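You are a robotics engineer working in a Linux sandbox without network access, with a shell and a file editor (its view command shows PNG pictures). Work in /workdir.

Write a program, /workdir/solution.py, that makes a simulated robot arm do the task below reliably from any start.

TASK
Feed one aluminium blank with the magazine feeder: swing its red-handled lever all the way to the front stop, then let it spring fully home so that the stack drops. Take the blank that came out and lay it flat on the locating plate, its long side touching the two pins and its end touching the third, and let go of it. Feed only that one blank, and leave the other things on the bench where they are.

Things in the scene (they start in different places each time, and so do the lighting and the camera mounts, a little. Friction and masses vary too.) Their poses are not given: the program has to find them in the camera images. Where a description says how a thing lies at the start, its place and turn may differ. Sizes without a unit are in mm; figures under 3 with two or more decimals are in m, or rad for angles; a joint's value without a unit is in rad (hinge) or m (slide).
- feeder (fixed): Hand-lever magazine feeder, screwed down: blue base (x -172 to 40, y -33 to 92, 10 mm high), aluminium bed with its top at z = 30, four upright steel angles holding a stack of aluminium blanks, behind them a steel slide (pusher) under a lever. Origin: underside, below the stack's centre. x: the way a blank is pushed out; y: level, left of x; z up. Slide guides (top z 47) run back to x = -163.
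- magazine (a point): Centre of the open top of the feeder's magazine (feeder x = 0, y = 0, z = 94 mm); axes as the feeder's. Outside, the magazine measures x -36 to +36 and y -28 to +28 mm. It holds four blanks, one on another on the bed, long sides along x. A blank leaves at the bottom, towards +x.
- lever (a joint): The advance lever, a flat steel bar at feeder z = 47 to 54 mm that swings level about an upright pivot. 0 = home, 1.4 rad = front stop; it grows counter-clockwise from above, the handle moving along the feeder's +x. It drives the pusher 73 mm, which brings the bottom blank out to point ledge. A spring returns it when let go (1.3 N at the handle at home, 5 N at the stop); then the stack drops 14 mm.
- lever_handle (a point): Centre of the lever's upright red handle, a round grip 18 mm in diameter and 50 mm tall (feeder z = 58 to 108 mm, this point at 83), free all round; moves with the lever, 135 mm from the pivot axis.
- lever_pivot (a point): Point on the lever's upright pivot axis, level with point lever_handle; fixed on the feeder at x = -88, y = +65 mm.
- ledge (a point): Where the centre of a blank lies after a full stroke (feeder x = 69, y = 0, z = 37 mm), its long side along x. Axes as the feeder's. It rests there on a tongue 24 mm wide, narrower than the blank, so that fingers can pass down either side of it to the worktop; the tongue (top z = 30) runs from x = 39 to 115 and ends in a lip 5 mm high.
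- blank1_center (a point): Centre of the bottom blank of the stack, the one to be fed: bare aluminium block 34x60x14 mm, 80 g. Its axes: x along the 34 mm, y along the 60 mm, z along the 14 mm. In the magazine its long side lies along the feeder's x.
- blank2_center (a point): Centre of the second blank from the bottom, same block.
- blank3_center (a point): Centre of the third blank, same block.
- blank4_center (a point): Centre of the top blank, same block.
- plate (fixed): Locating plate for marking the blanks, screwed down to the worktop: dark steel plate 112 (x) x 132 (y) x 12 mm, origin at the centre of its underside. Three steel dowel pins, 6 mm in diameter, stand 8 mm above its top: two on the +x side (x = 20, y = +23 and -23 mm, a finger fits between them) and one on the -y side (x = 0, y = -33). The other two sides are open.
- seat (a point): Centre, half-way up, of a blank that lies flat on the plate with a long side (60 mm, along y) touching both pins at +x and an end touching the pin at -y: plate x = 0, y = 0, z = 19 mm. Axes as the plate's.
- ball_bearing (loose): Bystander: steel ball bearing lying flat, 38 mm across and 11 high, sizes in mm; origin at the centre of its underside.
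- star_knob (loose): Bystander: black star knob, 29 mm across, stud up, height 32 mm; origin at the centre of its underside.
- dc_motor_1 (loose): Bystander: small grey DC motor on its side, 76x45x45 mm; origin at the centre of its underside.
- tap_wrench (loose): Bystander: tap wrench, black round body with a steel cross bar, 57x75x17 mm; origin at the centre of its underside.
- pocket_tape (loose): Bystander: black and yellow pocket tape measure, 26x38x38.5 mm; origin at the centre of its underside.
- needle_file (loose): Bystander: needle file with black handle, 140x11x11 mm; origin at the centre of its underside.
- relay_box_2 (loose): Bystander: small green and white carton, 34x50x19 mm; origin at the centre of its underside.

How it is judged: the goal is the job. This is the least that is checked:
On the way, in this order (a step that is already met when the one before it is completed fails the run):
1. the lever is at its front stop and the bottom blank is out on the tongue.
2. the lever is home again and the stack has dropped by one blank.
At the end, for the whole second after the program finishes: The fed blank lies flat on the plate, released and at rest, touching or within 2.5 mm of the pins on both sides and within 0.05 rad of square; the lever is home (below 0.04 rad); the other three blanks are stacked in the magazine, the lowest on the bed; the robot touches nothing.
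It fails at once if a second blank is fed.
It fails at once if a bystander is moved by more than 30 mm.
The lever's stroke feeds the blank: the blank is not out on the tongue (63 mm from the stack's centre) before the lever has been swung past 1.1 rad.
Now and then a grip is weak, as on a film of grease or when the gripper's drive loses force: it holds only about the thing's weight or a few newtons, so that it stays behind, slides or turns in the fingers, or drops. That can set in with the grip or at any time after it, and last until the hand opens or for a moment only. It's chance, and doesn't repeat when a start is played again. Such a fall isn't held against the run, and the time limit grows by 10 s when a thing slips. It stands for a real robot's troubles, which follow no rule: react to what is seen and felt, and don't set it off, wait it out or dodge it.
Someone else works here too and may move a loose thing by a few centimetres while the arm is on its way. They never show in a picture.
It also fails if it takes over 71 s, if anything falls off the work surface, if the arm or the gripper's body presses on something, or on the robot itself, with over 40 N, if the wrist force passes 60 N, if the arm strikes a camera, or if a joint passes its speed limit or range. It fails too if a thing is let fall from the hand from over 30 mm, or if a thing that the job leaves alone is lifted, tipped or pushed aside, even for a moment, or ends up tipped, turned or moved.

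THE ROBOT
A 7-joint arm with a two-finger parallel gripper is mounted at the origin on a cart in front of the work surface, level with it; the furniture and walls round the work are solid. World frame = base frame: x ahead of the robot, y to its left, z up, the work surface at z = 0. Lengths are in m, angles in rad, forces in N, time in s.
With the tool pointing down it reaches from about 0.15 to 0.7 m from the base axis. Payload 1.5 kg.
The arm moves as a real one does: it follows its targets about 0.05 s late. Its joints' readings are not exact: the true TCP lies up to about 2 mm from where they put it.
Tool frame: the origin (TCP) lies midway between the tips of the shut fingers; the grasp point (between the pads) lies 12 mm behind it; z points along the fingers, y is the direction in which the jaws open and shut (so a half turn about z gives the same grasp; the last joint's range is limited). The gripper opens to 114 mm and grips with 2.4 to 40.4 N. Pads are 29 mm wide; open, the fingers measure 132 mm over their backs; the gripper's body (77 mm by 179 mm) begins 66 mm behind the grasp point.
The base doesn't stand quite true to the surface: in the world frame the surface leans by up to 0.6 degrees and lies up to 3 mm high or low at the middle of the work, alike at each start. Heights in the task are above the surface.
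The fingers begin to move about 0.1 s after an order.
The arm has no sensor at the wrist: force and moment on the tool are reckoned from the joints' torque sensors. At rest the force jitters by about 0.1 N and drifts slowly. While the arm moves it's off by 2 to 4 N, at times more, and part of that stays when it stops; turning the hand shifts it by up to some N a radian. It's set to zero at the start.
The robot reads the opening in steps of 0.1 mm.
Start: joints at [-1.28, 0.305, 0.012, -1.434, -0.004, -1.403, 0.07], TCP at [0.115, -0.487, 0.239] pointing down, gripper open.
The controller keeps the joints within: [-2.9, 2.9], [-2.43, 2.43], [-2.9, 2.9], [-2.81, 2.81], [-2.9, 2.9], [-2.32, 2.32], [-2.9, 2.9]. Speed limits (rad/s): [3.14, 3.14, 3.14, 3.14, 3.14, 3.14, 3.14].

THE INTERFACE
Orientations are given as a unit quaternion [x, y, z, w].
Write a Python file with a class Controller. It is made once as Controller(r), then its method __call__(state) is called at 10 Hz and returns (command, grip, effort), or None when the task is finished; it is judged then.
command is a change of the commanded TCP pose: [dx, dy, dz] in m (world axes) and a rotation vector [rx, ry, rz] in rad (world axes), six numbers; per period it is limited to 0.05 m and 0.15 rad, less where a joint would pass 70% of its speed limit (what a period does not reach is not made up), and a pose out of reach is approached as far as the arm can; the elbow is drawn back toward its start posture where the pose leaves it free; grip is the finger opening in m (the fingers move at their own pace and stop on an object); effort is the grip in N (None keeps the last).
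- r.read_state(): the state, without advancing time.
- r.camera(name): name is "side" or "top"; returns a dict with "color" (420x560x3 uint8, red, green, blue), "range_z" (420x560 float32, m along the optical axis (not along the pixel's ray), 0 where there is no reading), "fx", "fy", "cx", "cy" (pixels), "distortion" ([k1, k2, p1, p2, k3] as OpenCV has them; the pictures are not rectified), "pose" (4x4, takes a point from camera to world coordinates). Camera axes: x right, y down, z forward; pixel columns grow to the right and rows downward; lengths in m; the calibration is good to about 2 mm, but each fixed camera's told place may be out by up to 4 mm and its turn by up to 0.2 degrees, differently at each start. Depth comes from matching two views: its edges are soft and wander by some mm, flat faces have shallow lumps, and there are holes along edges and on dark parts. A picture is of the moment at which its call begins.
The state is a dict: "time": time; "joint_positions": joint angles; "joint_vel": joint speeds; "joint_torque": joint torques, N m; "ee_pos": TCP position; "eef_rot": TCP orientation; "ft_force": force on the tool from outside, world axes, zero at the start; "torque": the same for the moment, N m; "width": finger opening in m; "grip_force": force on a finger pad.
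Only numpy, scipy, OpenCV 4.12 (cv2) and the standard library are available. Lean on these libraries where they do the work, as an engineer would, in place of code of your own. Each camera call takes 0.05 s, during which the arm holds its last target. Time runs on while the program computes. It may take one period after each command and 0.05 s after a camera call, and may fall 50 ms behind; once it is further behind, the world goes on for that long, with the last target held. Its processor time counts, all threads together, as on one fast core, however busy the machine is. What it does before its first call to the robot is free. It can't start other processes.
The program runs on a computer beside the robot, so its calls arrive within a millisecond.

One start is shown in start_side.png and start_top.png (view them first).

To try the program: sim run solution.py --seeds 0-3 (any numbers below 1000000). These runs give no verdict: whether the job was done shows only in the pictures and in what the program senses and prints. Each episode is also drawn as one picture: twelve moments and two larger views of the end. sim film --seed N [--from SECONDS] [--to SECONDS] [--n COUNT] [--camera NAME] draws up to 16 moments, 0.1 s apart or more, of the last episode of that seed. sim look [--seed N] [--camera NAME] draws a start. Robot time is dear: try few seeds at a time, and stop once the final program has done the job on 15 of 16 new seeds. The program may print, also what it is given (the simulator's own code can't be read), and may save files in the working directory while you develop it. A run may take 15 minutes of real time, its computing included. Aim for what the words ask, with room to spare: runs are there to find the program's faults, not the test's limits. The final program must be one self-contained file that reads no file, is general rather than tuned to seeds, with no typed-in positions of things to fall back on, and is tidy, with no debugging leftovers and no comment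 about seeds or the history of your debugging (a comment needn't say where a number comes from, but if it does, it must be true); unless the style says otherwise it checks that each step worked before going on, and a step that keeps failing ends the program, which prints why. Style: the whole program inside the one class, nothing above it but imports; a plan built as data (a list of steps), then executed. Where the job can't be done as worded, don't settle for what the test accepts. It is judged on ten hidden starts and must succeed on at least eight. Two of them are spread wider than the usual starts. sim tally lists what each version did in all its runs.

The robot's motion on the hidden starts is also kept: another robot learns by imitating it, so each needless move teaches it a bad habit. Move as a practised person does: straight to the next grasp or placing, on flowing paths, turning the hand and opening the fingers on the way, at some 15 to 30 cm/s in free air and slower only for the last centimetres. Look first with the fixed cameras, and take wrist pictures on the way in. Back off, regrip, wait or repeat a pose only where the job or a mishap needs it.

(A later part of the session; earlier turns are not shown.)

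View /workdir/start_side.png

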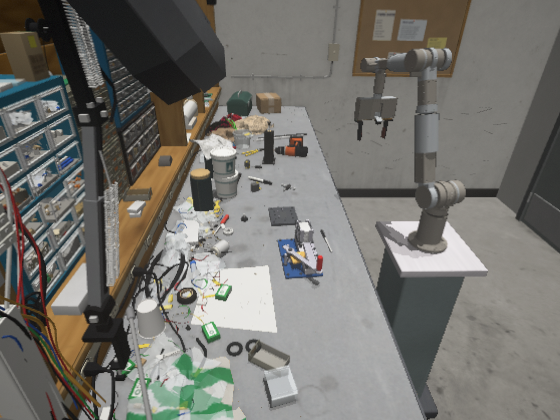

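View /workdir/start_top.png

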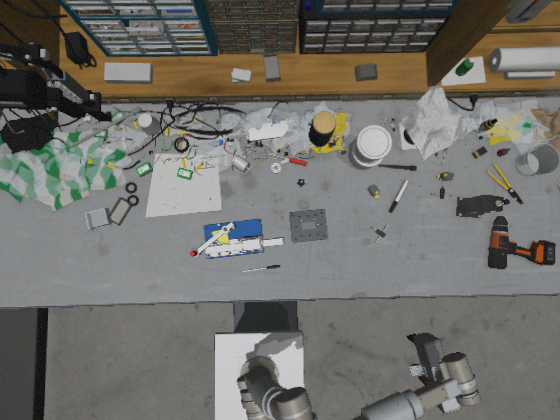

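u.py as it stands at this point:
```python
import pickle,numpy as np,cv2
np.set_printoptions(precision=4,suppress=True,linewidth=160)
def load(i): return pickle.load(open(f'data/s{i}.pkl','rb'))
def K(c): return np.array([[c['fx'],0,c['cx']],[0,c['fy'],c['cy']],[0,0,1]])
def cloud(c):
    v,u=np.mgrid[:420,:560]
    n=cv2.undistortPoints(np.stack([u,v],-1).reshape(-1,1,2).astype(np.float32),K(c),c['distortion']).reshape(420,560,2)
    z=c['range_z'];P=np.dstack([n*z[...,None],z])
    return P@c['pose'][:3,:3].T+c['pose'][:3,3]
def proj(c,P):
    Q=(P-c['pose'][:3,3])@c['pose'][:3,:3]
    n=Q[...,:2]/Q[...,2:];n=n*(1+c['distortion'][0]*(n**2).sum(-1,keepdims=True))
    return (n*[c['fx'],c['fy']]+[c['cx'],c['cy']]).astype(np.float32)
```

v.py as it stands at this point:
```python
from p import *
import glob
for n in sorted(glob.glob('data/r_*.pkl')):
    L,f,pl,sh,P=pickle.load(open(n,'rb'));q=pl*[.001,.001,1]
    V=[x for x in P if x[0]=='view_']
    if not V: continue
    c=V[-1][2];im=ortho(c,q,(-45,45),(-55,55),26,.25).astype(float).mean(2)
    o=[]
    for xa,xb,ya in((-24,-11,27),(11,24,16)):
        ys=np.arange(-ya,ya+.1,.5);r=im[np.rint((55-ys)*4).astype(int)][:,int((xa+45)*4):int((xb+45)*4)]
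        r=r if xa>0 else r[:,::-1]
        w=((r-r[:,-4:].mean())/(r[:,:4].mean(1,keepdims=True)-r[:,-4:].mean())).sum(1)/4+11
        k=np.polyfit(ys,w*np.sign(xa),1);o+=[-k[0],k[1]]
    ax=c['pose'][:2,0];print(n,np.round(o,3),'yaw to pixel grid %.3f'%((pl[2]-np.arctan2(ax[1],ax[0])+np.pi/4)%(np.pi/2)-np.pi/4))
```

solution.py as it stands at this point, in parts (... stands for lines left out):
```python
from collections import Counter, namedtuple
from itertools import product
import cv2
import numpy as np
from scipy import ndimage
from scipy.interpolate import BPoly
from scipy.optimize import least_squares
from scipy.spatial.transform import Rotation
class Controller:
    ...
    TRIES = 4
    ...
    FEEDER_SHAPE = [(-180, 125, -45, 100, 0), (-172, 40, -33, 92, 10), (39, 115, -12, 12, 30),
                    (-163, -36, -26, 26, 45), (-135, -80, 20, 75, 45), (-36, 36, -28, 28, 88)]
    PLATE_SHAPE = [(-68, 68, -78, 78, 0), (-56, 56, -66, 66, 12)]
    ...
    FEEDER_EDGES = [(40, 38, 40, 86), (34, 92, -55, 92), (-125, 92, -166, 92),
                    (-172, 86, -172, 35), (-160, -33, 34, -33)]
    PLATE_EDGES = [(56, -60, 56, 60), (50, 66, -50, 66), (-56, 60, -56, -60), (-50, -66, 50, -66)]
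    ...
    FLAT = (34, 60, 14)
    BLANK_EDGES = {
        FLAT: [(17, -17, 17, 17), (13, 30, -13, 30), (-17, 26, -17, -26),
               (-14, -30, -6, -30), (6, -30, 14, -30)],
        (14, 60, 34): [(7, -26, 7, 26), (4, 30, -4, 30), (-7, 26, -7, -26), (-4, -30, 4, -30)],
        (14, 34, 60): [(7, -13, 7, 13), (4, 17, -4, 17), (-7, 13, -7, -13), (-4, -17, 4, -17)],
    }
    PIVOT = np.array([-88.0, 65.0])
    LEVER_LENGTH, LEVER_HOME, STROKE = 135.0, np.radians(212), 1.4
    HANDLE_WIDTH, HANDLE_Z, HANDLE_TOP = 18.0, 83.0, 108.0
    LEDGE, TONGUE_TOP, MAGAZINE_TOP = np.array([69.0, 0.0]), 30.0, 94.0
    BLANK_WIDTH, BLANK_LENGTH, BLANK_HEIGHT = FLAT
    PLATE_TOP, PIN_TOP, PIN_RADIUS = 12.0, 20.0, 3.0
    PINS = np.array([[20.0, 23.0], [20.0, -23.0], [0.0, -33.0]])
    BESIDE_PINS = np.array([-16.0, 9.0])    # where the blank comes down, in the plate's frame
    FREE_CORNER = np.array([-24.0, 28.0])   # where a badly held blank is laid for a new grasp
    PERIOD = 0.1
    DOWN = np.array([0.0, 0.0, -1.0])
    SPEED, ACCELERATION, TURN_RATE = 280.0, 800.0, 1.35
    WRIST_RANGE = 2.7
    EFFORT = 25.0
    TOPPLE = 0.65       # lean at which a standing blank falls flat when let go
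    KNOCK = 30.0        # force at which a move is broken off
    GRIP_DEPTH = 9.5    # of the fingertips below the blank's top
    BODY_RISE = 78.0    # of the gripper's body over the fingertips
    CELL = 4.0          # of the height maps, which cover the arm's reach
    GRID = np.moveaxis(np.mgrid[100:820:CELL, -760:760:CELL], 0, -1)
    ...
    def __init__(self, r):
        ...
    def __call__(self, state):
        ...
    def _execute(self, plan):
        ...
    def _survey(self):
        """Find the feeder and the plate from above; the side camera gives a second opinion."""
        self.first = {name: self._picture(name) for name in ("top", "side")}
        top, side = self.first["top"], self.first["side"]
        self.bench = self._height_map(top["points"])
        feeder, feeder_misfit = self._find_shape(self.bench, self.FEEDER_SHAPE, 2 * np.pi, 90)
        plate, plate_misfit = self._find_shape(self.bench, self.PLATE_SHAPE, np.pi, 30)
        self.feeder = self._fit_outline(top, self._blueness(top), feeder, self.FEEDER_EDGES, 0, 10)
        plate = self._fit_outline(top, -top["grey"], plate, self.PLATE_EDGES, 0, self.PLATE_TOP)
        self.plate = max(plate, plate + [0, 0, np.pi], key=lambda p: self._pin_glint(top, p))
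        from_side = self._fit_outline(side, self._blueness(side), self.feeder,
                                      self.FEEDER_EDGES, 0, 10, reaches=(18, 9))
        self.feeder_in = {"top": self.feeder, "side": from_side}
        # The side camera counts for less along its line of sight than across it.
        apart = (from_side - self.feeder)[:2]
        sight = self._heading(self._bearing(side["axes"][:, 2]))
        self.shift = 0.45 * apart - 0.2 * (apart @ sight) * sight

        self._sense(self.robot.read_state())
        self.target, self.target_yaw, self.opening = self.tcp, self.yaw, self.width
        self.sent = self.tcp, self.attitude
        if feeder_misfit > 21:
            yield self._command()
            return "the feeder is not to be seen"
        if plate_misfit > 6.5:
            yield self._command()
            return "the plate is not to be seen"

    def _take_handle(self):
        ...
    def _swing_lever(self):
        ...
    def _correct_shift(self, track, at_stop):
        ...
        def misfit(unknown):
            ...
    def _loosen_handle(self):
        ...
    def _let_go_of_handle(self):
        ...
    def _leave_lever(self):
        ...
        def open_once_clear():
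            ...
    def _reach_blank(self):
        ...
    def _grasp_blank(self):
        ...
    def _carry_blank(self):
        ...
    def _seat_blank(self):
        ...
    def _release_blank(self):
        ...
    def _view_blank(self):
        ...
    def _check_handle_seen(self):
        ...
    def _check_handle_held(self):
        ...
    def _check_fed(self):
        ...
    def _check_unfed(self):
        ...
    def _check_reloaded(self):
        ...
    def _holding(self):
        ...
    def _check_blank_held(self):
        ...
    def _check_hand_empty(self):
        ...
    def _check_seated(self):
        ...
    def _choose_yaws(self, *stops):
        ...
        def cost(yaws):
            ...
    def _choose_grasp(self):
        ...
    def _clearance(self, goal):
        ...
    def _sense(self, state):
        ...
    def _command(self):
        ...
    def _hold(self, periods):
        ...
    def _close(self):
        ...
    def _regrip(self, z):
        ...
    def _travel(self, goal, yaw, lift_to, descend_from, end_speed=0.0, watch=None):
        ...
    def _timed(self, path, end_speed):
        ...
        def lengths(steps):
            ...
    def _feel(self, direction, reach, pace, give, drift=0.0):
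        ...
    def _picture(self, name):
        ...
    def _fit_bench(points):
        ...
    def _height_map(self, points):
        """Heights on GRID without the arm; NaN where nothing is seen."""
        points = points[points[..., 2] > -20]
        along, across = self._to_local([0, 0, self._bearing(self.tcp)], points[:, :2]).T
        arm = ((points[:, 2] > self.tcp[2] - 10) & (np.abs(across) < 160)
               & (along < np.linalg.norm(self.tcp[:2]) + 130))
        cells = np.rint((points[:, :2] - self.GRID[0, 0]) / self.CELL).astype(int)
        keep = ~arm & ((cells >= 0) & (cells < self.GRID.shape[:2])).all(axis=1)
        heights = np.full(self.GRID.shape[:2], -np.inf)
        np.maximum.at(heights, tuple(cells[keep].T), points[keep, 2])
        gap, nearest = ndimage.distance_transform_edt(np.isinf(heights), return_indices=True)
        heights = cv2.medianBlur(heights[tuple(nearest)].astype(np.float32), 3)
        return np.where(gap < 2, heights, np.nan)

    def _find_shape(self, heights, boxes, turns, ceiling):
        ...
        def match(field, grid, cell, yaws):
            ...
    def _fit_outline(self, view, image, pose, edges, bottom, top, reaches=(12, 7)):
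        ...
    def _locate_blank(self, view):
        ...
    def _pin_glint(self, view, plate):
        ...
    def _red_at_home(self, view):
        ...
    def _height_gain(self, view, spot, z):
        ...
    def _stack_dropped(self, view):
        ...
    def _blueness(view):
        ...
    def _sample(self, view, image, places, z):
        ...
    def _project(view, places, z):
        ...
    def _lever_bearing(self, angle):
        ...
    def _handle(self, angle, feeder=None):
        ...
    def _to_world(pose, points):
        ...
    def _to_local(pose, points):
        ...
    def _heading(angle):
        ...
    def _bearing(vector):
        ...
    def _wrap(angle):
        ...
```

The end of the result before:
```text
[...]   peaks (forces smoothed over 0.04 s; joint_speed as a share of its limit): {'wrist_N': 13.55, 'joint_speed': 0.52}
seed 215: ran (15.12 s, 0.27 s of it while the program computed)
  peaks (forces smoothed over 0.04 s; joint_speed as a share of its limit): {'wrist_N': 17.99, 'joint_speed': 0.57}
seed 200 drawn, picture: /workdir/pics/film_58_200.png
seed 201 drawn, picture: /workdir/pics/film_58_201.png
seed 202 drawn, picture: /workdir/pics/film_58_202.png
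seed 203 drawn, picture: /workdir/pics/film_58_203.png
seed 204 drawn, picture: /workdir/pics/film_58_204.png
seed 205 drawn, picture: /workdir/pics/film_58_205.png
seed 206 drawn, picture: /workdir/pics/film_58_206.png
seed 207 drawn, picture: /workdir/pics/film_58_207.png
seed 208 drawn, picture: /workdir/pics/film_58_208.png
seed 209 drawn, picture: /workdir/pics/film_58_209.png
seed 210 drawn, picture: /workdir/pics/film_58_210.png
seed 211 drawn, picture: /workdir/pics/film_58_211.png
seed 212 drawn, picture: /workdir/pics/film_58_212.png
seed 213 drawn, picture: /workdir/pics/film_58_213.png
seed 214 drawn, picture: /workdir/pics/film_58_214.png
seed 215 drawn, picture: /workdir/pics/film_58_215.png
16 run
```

```bash
cd /workdir; cat > v.py <<'E'
import cv2,numpy as np,glob,pickle
A=[]
for s in range(200,216):
    im=cv2.imread(f'pics/film_58_{s}.png')[825:975,160:410]
    im=cv2.resize(im,None,fx=2,fy=2,interpolation=cv2.INTER_CUBIC);cv2.putText(im,str(s),(5,290),0,.6,(0,255,255),2);A.append(im)
cv2.imwrite('a.png',np.vstack([np.hstack(A[i:i+4]) for i in range(0,16,4)]))
exec(open('solution.py').read().replace("        # The side camera counts","        M.append((feeder_misfit,plate_misfit,self._pin_glint(top,self.plate)/self._pin_glint(top,self.plate+[0,0,np.pi])))\n        # The side"))
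M=[]
for n in glob.glob('data/r_*.pkl'):
    L,f,pl,sh,P=pickle.load(open(n,'rb'));q=[P[0][2],P[1][2]]
    class R:
        def camera(s,n): return q.pop(0)
        def read_state(s): return L[0][3]
    c=Controller(R());c._sense(L[0][3]);list(c._survey())
print(len(M),np.min(M,0),np.max(M,0),np.sort(np.array(M)[:,2]).round(2))
E
python3 v.py; sim tally
```

View /workdir/a.png

```text
18 [11.7785015  2.8429987  1.3712071] [20.531782   3.5306773  1.7922804] [1.37 1.4  1.4  1.41 1.44 1.46 1.46 1.47 1.5  1.5  1.51 1.54 1.58 1.61
 1.61 1.62 1.7  1.79]
version 1, cap.py: 8 runs, on seeds 0-7; peak wrist force 0 N, highest fall 0 mm, largest shift of a thing to be left alone 0 mm
version 2, exp.py: 1 runs, on seeds 0; peak wrist force 13 N, highest fall 1 mm, largest shift of a thing to be left alone 0 mm
version 3, dbg.py: 2 runs, on seeds 0-1; peak wrist force 16 N, highest fall 2 mm, largest shift of a thing to be left alone 0 mm
version 4, dbg.py: 6 runs, on seeds 2-7; peak wrist force 31 N, highest fall 2 mm, largest shift of a thing to be left alone 0 mm
version 5, gap.py: 6 runs, on seeds 2-7; peak wrist force 21 N, highest fall 2 mm, largest shift of a thing to be left alone 0 mm
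version 6, drop.py: 6 runs, on seeds 0-5; peak wrist force 21 N, highest fall 35 mm, largest shift of a thing to be left alone 0 mm
version 7, drop.py: 2 runs, on seeds 2-3; peak wrist force 20 N, highest fall 30 mm, largest shift of a thing to be left alone 0 mm
version 8, weak.py: 1 runs, on seeds 3; peak wrist force 25 N, highest fall 2 mm, largest shift of a thing to be left alone 0 mm
version 9, dbg.py: 10 runs, on seeds 100-109; peak wrist force 24 N, highest fall 2 mm, largest shift of a thing to be left alone 0 mm
version 10, solution.py as it stands: 16 runs, on seeds 200-215; peak wrist force 20 N, highest fall 2 mm, largest shift of a thing to be left alone 0 mm
```

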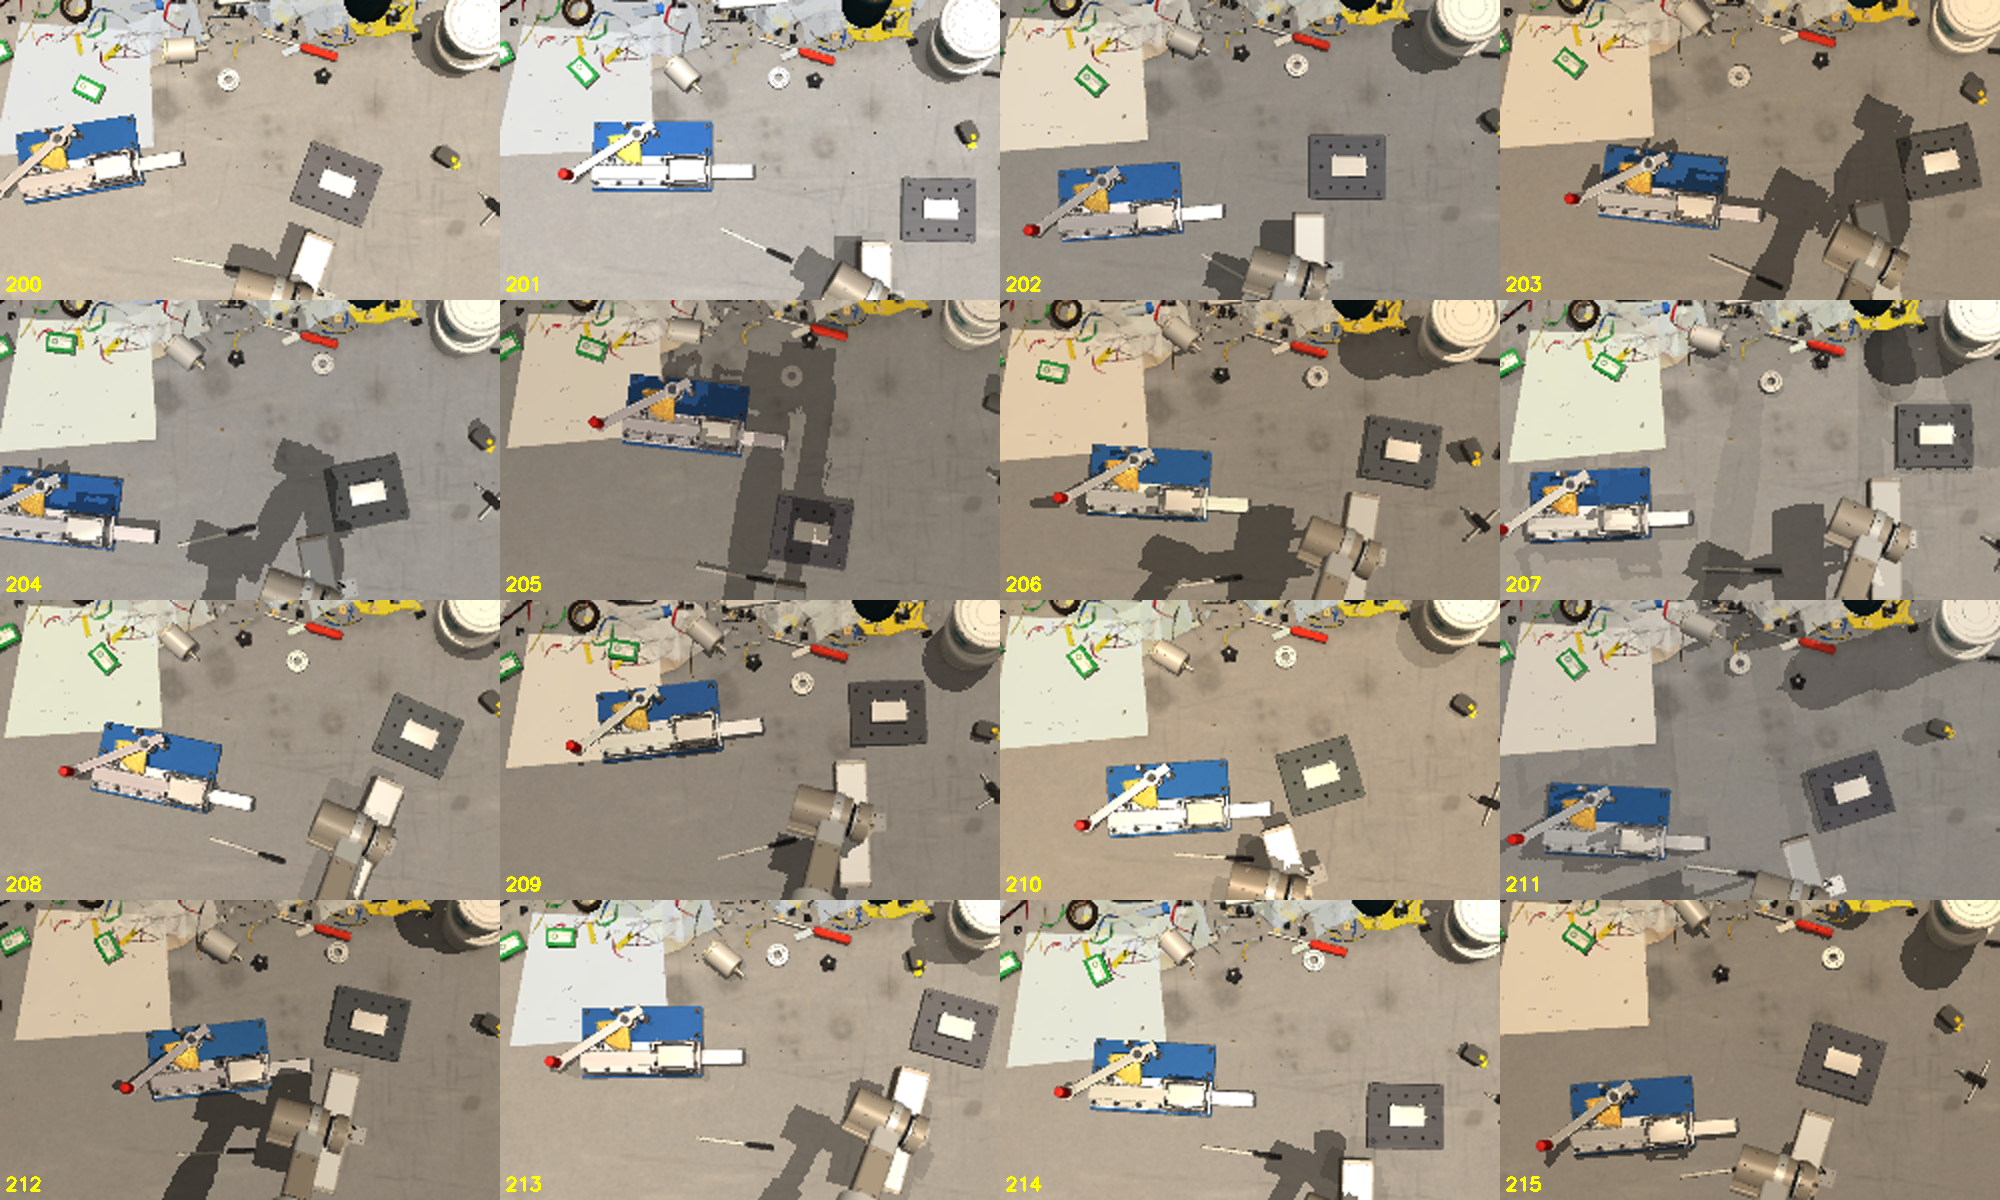

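```bash
cd /workdir; cat > v.py <<'E'
import cv2,numpy as np,glob,pickle
exec(open('solution.py').read())
for n in sorted(glob.glob('data/r_*.pkl')):
    L,f,pl,sh,P=pickle.load(open(n,'rb'));q=[P[0][2],P[1][2]]
    class R:
        def camera(s,n): return q.pop(0)
        def read_state(s): return L[0][3]
    c=Controller(R());c._sense(L[0][3]);list(c._survey())
    p,m=c._find_shape(c.bench,c.FEEDER_SHAPE,2*np.pi,90);l=c._to_local(c.feeder,c.GRID)
    on=(abs(l-[-40,25])<[190,85]).all(2);H=c.bench.copy();H[on]=0
    H2=c.bench.copy();op=(abs(c._to_local(c.plate,c.GRID))<[66,76]).all(2);H2[op]=0
    print(n,'%.1f'%m,'coarse err',c._to_local(c.feeder,p[:2]).round(1),round(p[2]-c.feeder[2],3),'nan',np.isnan(c.bench[on]).sum(),np.isnan(c.bench[op]).sum(),'| without feeder %.1f'%c._find_shape(H,c.FEEDER_SHAPE,2*np.pi,90)[1],'without plate %.1f'%c._find_shape(H2,c.PLATE_SHAPE,np.pi,30)[1],'red',[round(c._red_at_home(v)[0]) for v in c.first.values()])
E
python3 v.py
```

```text
data/r_419_122.pkl 14.5 coarse err [1.5 0.9] -0.005 nan 5 0 | without feeder 22.6 without plate 7.5 red [29, 88]
data/r_421_333.pkl 12.9 coarse err [-2.4  1.3] -0.031 nan 1 0 | without feeder 24.3 without plate 7.3 red [27, 74]
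data/r_425_317.pkl 12.3 coarse err [-2.  -0.3] -0.002 nan 4 0 | without feeder 24.0 without plate 6.2 red [27, 78]
data/r_429_261.pkl 12.2 coarse err [-2.5  3.8] 0.016 nan 14 0 | without feeder 22.8 without plate 6.1 red [33, 86]
data/r_432_248.pkl 20.5 coarse err [1.3 0.2] 0.061 nan 6 0 | without feeder 22.7 without plate 6.8 red [28, 90]
data/r_436_282.pkl 12.5 coarse err [-0.4  0.2] -0.011 nan 11 0 | without feeder 22.8 without plate 6.6 red [28, 86]
data/r_492_276.pkl 12.2 coarse err [0.  1.1] 0.02 nan 6 0 | without feeder 23.8 without plate 6.5 red [32, 87]
data/r_537_137.pkl 13.2 coarse err [-1.1 -2.1] 0.006 nan 11 0 | without feeder 24.9 without plate 6.9 red [30, 76]
data/r_542_221.pkl 12.2 coarse err [-3.5  2.8] -0.005 nan 2 0 | without feeder 22.9 without plate 7.1 red [34, 94]
data/r_547_187.pkl 12.1 coarse err [-1.3  1.6] 0.041 nan 2 0 | without feeder 24.3 without plate 6.6 red [26, 75]
data/r_567_274.pkl 11.8 coarse err [-4.1  2.4] 0.009 nan 8 0 | without feeder 22.2 without plate 7.0 red [24, 77]
data/r_571_244.pkl 13.3 coarse err [-3.5 -0. ] -0.005 nan 6 0 | without feeder 22.2 without plate 7.6 red [27, 74]
data/r_591_366.pkl 12.2 coarse err [-2.   1.1] 0.012 nan 0 0 | without feeder 24.9 without plate 7.2 red [28, 69]
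data/r_598_336.pkl 12.8 coarse err [-1.2  0.7] -0.032 nan 0 0 | without feeder 22.9 without plate 7.2 red [27, 98]
data/r_610_242.pkl 12.0 coarse err [-1.5  1. ] 0.017 nan 8 0 | without feeder 24.1 without plate 6.7 red [36, 85]
data/r_619_129.pkl 12.1 coarse err [-4.1 -0.7] -0.02 nan 0 0 | without feeder 22.1 without plate 6.2 red [20, 73]
data/r_642_243.pkl 12.1 coarse err [-6.6  1. ] 0.002 nan 4 0 | without feeder 22.8 without plate 7.2 red [29, 83]
data/r_645_190.pkl 12.5 coarse err [ 0.8 -0.5] -0.024 nan 9 0 | without feeder 22.4 without plate 7.0 red [30, 75]
```

```bash
cd /workdir; cat > v2.py <<'E'
import cv2,numpy as np,glob,pickle
exec(open('solution.py').read());A=[]
for n in('432_248','419_122','645_190'):
    L,f,pl,sh,P=pickle.load(open(f'data/r_{n}.pkl','rb'));q=[P[0][2],P[1][2]]
    class R:
        def camera(s,n): return q.pop(0)
        def read_state(s): return L[0][3]
    c=Controller(R());c._sense(L[0][3]);list(c._survey())
    i,j=((f[:2]-c.GRID[0,0])/4).astype(int);h=c.bench[i-25:i+40,j-40:j+65][::-1,::-1]
    im=cv2.applyColorMap(np.clip((np.nan_to_num(h)+10)*2,0,255).astype(np.uint8),cv2.COLORMAP_TURBO);im[np.isnan(h)]=0
    A.append(cv2.resize(im,None,fx=5,fy=5,interpolation=0))
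cv2.imwrite('a.png',np.hstack(A))
E
python3 v2.py
```

View /workdir/a.png

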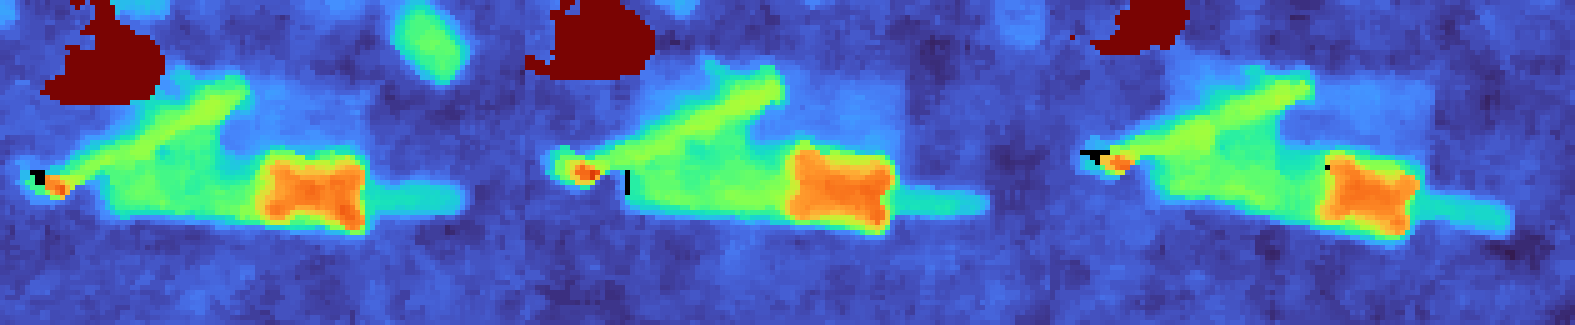

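```bash
cd /workdir; python3 - <<'E'
s=open('solution.py').read()
def R(a,b):
    global s
    assert s.count(a)==1,a
    s=s.replace(a,b)
R('''        """Heights on GRID without the arm; NaN where nothing is seen."""
        points = points[points[..., 2] > -20]''','''        """Heights on GRID, without the arm or what hangs overhead; NaN where nothing is seen."""
        points = points[(points[..., 2] > -20) & (points[..., 2] < 300)]''')
open('solution.py','w').write(s)
E
python3 v.py | cut -c1-140; cat > v3.py <<'E'
from u import *
d=load(0)
for cam in('top','side'):
    c=d[cam][0];P=cloud(c)[c['range_z']>0];Q=P[(P[:,2]>.3)&(P[:,0]>.45)&(P[:,0]<.85)&(P[:,1]>0)&(P[:,1]<.7)]
    print(cam,len(Q),np.percentile(Q,[.2,50,99.8],axis=0))
    for z in np.arange(.5,1,.05):
        q=Q[(Q[:,2]>z)&(Q[:,2]<z+.05)]
        if len(q)>5: print('  z %.2f'%z,len(q),'xmin %.3f'%np.percentile(q[:,0],1),'y',np.percentile(q[:,1],[2,98]))
L,f,pl,PP=pickle.load(open('data/exp0.pkl','rb'))
t=[x for x in L if x[0]=='over'][0][3]['ee_pos'];c=PP[1]['top'];P=cloud(c)[c['range_z']>0];u=t[:2]/np.linalg.norm(t[:2])
a=(P[:,:2]-t[:2])@u;b=(P[:,:2]-t[:2])@[-u[1],u[0]];print(t)
for r in np.arange(-.2,.1,.03):
    m=(a>r)&(a<r+.03)&(abs(b)<.12);print('radial %.2f top over tcp %.3f'%(r,P[m,2].max()-t[2]))
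E
python3 v3.py
```

```text
data/r_419_122.pkl 12.8 coarse err [-2.5  0.5] -0.005 nan 5 0 | without feeder 22.6 without plate 7.3 red [29, 88]
data/r_421_333.pkl 12.9 coarse err [-2.4  1.3] -0.031 nan 1 0 | without feeder 24.6 without plate 6.9 red [27, 74]
data/r_425_317.pkl 12.3 coarse err [-2.  -0.3] -0.002 nan 4 0 | without feeder 22.6 without plate 6.2 red [27, 78]
data/r_429_261.pkl 12.2 coarse err [-2.5  3.8] 0.016 nan 14 0 | without feeder 22.8 without plate 6.1 red [33, 86]
data/r_432_248.pkl 12.1 coarse err [-2.7 -0. ] -0.019 nan 6 0 | without feeder 22.7 without plate 6.8 red [28, 90]
data/r_436_282.pkl 12.5 coarse err [-0.4  0.2] -0.011 nan 11 0 | without feeder 22.8 without plate 6.6 red [28, 86]
data/r_492_276.pkl 12.2 coarse err [0.  1.1] 0.02 nan 6 0 | without feeder 22.8 without plate 6.7 red [32, 87]
data/r_537_137.pkl 12.7 coarse err [-1.1 -2.1] 0.006 nan 11 0 | without feeder 23.0 without plate 6.9 red [30, 76]
data/r_542_221.pkl 12.2 coarse err [-3.5  2.8] -0.005 nan 2 0 | without feeder 22.9 without plate 7.3 red [34, 94]
data/r_547_187.pkl 12.1 coarse err [-1.3  1.6] 0.041 nan 2 0 | without feeder 23.0 without plate 6.6 red [26, 75]
data/r_567_274.pkl 11.8 coarse err [-4.1  2.4] 0.009 nan 8 0 | without feeder 22.2 without plate 7.0 red [24, 77]
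data/r_571_244.pkl 13.3 coarse err [-3.5 -0. ] -0.005 nan 6 0 | without feeder 22.2 without plate 7.1 red [27, 74]
data/r_591_366.pkl 12.2 coarse err [-2.   1.1] 0.012 nan 0 0 | without feeder 23.2 without plate 7.3 red [28, 69]
data/r_598_336.pkl 12.8 coarse err [-1.2  0.7] -0.032 nan 0 0 | without feeder 22.9 without plate 7.2 red [27, 98]
data/r_610_242.pkl 12.0 coarse err [-1.5  1. ] 0.017 nan 8 0 | without feeder 22.9 without plate 7.3 red [36, 85]
data/r_619_129.pkl 12.1 coarse err [-4.1 -0.7] -0.02 nan 0 0 | without feeder 22.1 without plate 6.2 red [20, 73]
data/r_642_243.pkl 12.1 coarse err [-6.6  1. ] 0.002 nan 4 0 | without feeder 22.8 without plate 7.0 red [29, 83]
data/r_645_190.pkl 12.0 coarse err [-3.  -1.2] -0.024 nan 9 0 | without feeder 22.4 without plate 6.8 red [30, 75]
top 3334 [[0.6866 0.2655 0.4471]
 [0.7127 0.3023 0.9066]
 [0.8326 0.6526 0.9708]]
  z 0.55 9 xmin 0.759 y [0.3721 0.5571]
  z 0.60 10 xmin 0.741 y [0.3613 0.5597]
  z 0.65 16 xmin 0.727 y [0.3359 0.5177]
  z 0.70 145 xmin 0.714 y [0.3077 0.4746]
  z 0.75 184 xmin 0.709 y [0.2658 0.4567]
  z 0.80 265 xmin 0.700 y [0.2667 0.4243]
  z 0.85 738 xmin 0.687 y [0.2679 0.3576]
  z 0.90 1745 xmin 0.689 y [0.2761 0.3414]
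  z 0.95 204 xmin 0.722 y [0.2986 0.3143]
side 401 [[0.6616 0.0719 0.5819]
 [0.7158 0.5509 0.7567]
 [0.8495 0.6983 0.7792]]
  z 0.60 9 xmin 0.750 y [0.2972 0.5789]
  z 0.65 17 xmin 0.665 y [0.473 0.694]
  z 0.70 135 xmin 0.663 y [0.2347 0.6966]
  z 0.75 235 xmin 0.673 y [0.2217 0.6866]
[0.54   0.1404 0.1308]
radial -0.20 top over tcp 0.443
radial -0.17 top over tcp 0.429
radial -0.14 top over tcp 0.418
radial -0.11 top over tcp 0.398
radial -0.08 top over tcp 0.379
radial -0.05 top over tcp 0.365
radial -0.02 top over tcp 0.358
radial 0.01 top over tcp 0.353
radial 0.04 top over tcp 0.221
radial 0.07 top over tcp -0.033
radial 0.10 top over tcp -0.064
```

```bash
cd /workdir; sim run solution.py --seeds 300-315 | grep -v drawn; sim tally | tail -1; awk 'length>100' solution.py; cat > v.py <<'E'
import cv2,numpy as np,glob
A=[]
for s in range(300,316):
    im=cv2.imread(glob.glob(f'pics/film_*_{s}.png')[0])[825:980,140:420]
    im=cv2.resize(im,None,fx=1.8,fy=1.8,interpolation=cv2.INTER_CUBIC);cv2.putText(im,str(s),(5,270),0,.6,(0,255,255),2);A.append(im)
cv2.imwrite('a.png',np.vstack([np.hstack(A[i:i+4]) for i in range(0,16,4)]))
E
python3 v.py
```

View /workdir/a.png

```text
seed 300: ran (15.94 s, 0.19 s of it while the program computed)
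  peaks (forces smoothed over 0.04 s; joint_speed as a share of its limit): {'wrist_N': 13.26, 'joint_speed': 0.52}
seed 301: ran (15.83 s, 0.28 s of it while the program computed)
  peaks (forces smoothed over 0.04 s; joint_speed as a share of its limit): {'wrist_N': 13.2, 'joint_speed': 0.53}
seed 302: ran (14.93 s, 0.18 s of it while the program computed)
  peaks (forces smoothed over 0.04 s; joint_speed as a share of its limit): {'wrist_N': 17.21, 'joint_speed': 0.53}
seed 303: ran (16.25 s, 0.2 s of it while the program computed)
  peaks (forces smoothed over 0.04 s; joint_speed as a share of its limit): {'wrist_N': 15.53, 'joint_speed': 0.52}
seed 304: ran (16.42 s, 0.17 s of it while the program computed)
  peaks (forces smoothed over 0.04 s; joint_speed as a share of its limit): {'wrist_N': 17.96, 'joint_speed': 0.52}
seed 305: ran (15.52 s, 0.17 s of it while the program computed)
  peaks (forces smoothed over 0.04 s; joint_speed as a share of its limit): {'wrist_N': 16.72, 'joint_speed': 0.5}
seed 306: ran (15.38 s, 0.23 s of it while the program computed)
  peaks (forces smoothed over 0.04 s; joint_speed as a share of its limit): {'wrist_N': 17.0, 'joint_speed': 0.48}
seed 307: ran (15.67 s, 0.22 s of it while the program computed)
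  peaks (forces smoothed over 0.04 s; joint_speed as a share of its limit): {'wrist_N': 20.87, 'joint_speed': 0.48}
seed 308: ran (15.78 s, 0.23 s of it while the program computed)
  peaks (forces smoothed over 0.04 s; joint_speed as a share of its limit): {'wrist_N': 14.44, 'joint_speed': 0.54}
seed 309: ran (15.87 s, 0.23 s of it while the program computed)
  peaks (forces smoothed over 0.04 s; joint_speed as a share of its limit): {'wrist_N': 15.4, 'joint_speed': 0.5}
seed 310: ran (15.37 s, 0.23 s of it while the program computed)
  peaks (forces smoothed over 0.04 s; joint_speed as a share of its limit): {'wrist_N': 11.55, 'joint_speed': 0.51}
seed 311: ran (14.45 s, 0.2 s of it while the program computed)
  peaks (forces smoothed over 0.04 s; joint_speed as a share of its limit): {'wrist_N': 18.66, 'joint_speed': 0.58}
seed 312: ran (14.95 s, 0.2 s of it while the program computed)
  peaks (forces smoothed over 0.04 s; joint_speed as a share of its limit): {'wrist_N': 21.23, 'joint_speed': 0.5}
seed 313: ran (15.08 s, 0.23 s of it while the program computed)
  peaks (forces smoothed over 0.04 s; joint_speed as a share of its limit): {'wrist_N': 23.44, 'joint_speed': 0.56}
seed 314: ran (15.56 s, 0.21 s of it while the program computed)
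  peaks (forces smoothed over 0.04 s; joint_speed as a share of its limit): {'wrist_N': 16.61, 'joint_speed': 0.49}
seed 315: ran (15.99 s, 0.24 s of it while the program computed)
  peaks (forces smoothed over 0.04 s; joint_speed as a share of its limit): {'wrist_N': 13.45, 'joint_speed': 0.48}
16 run
version 11, solution.py as it stands: 16 runs, on seeds 300-315; peak wrist force 23 N, highest fall 2 mm, largest shift of a thing to be left alone 0 mm
```

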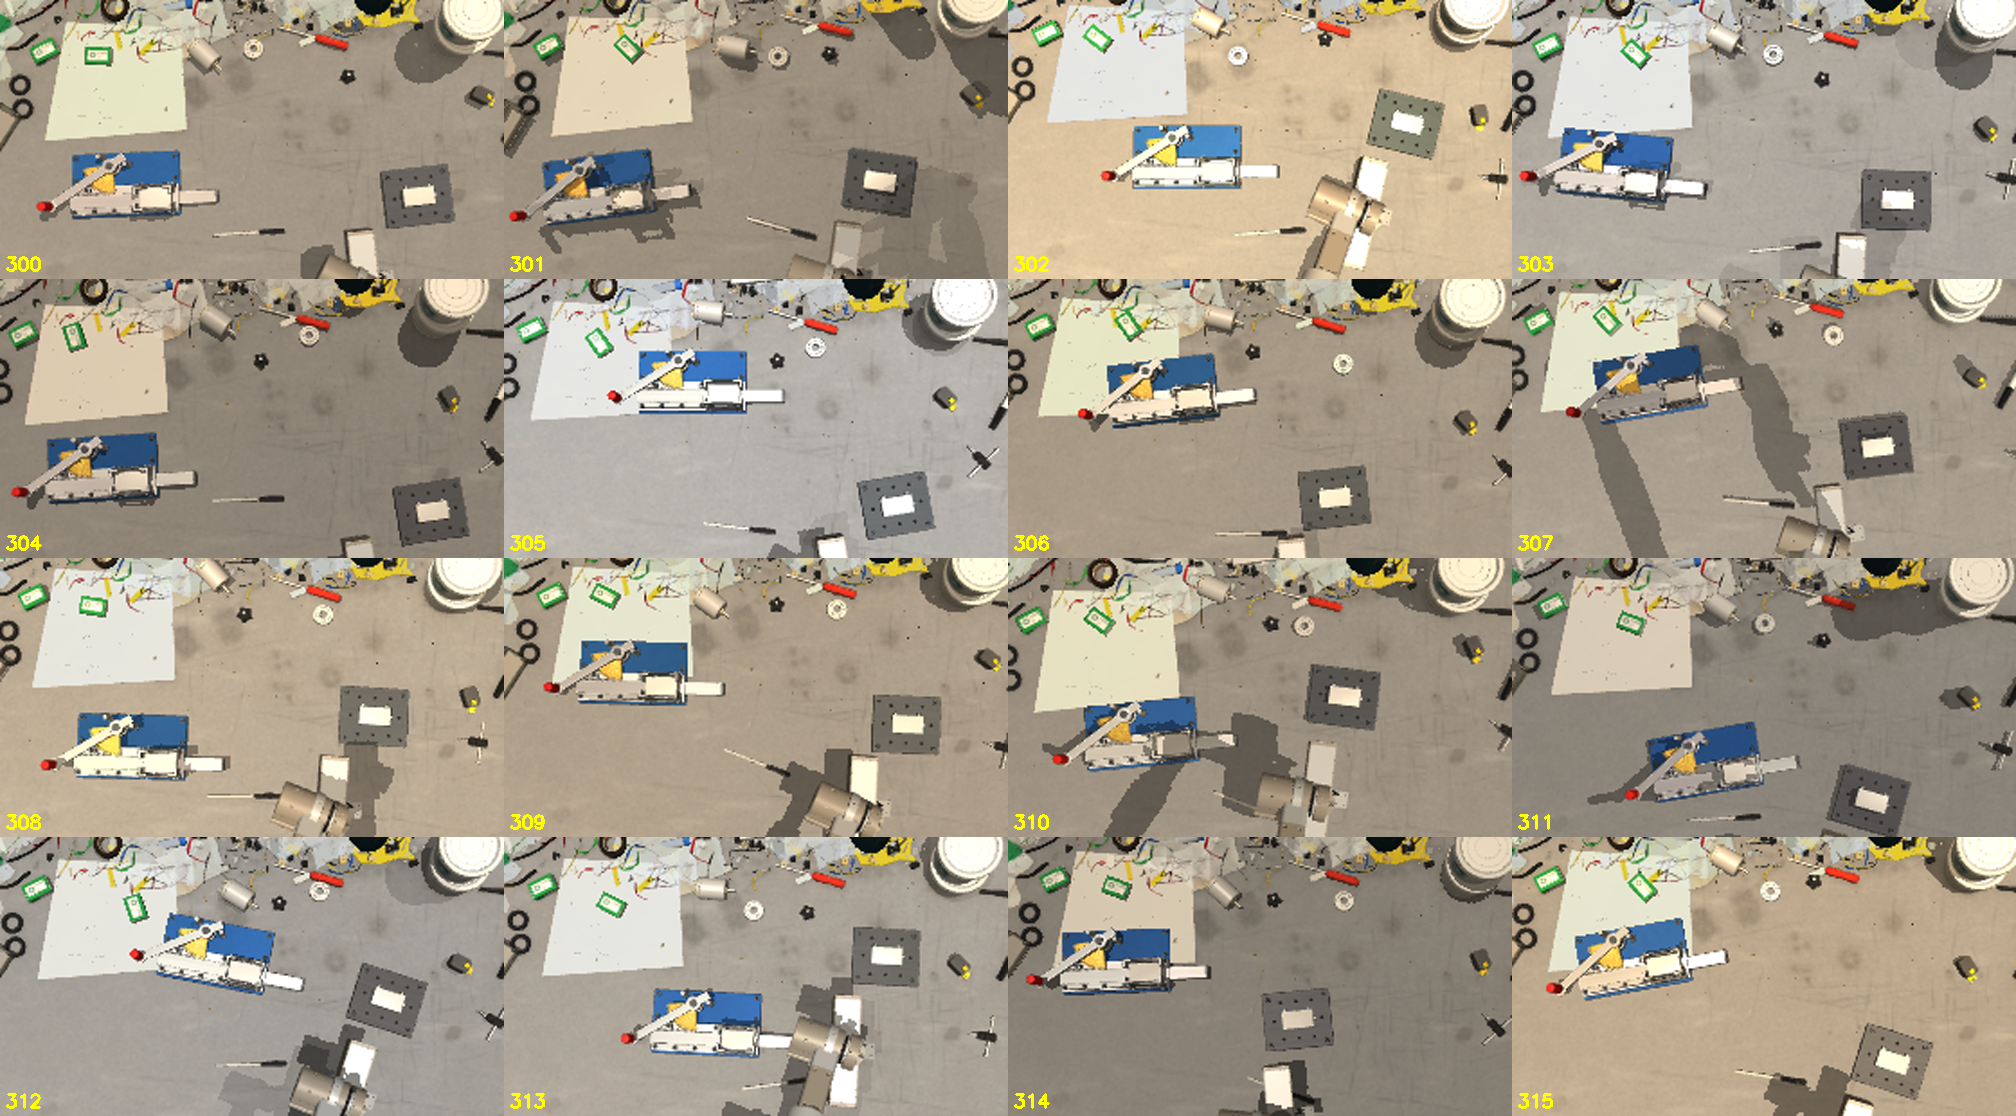

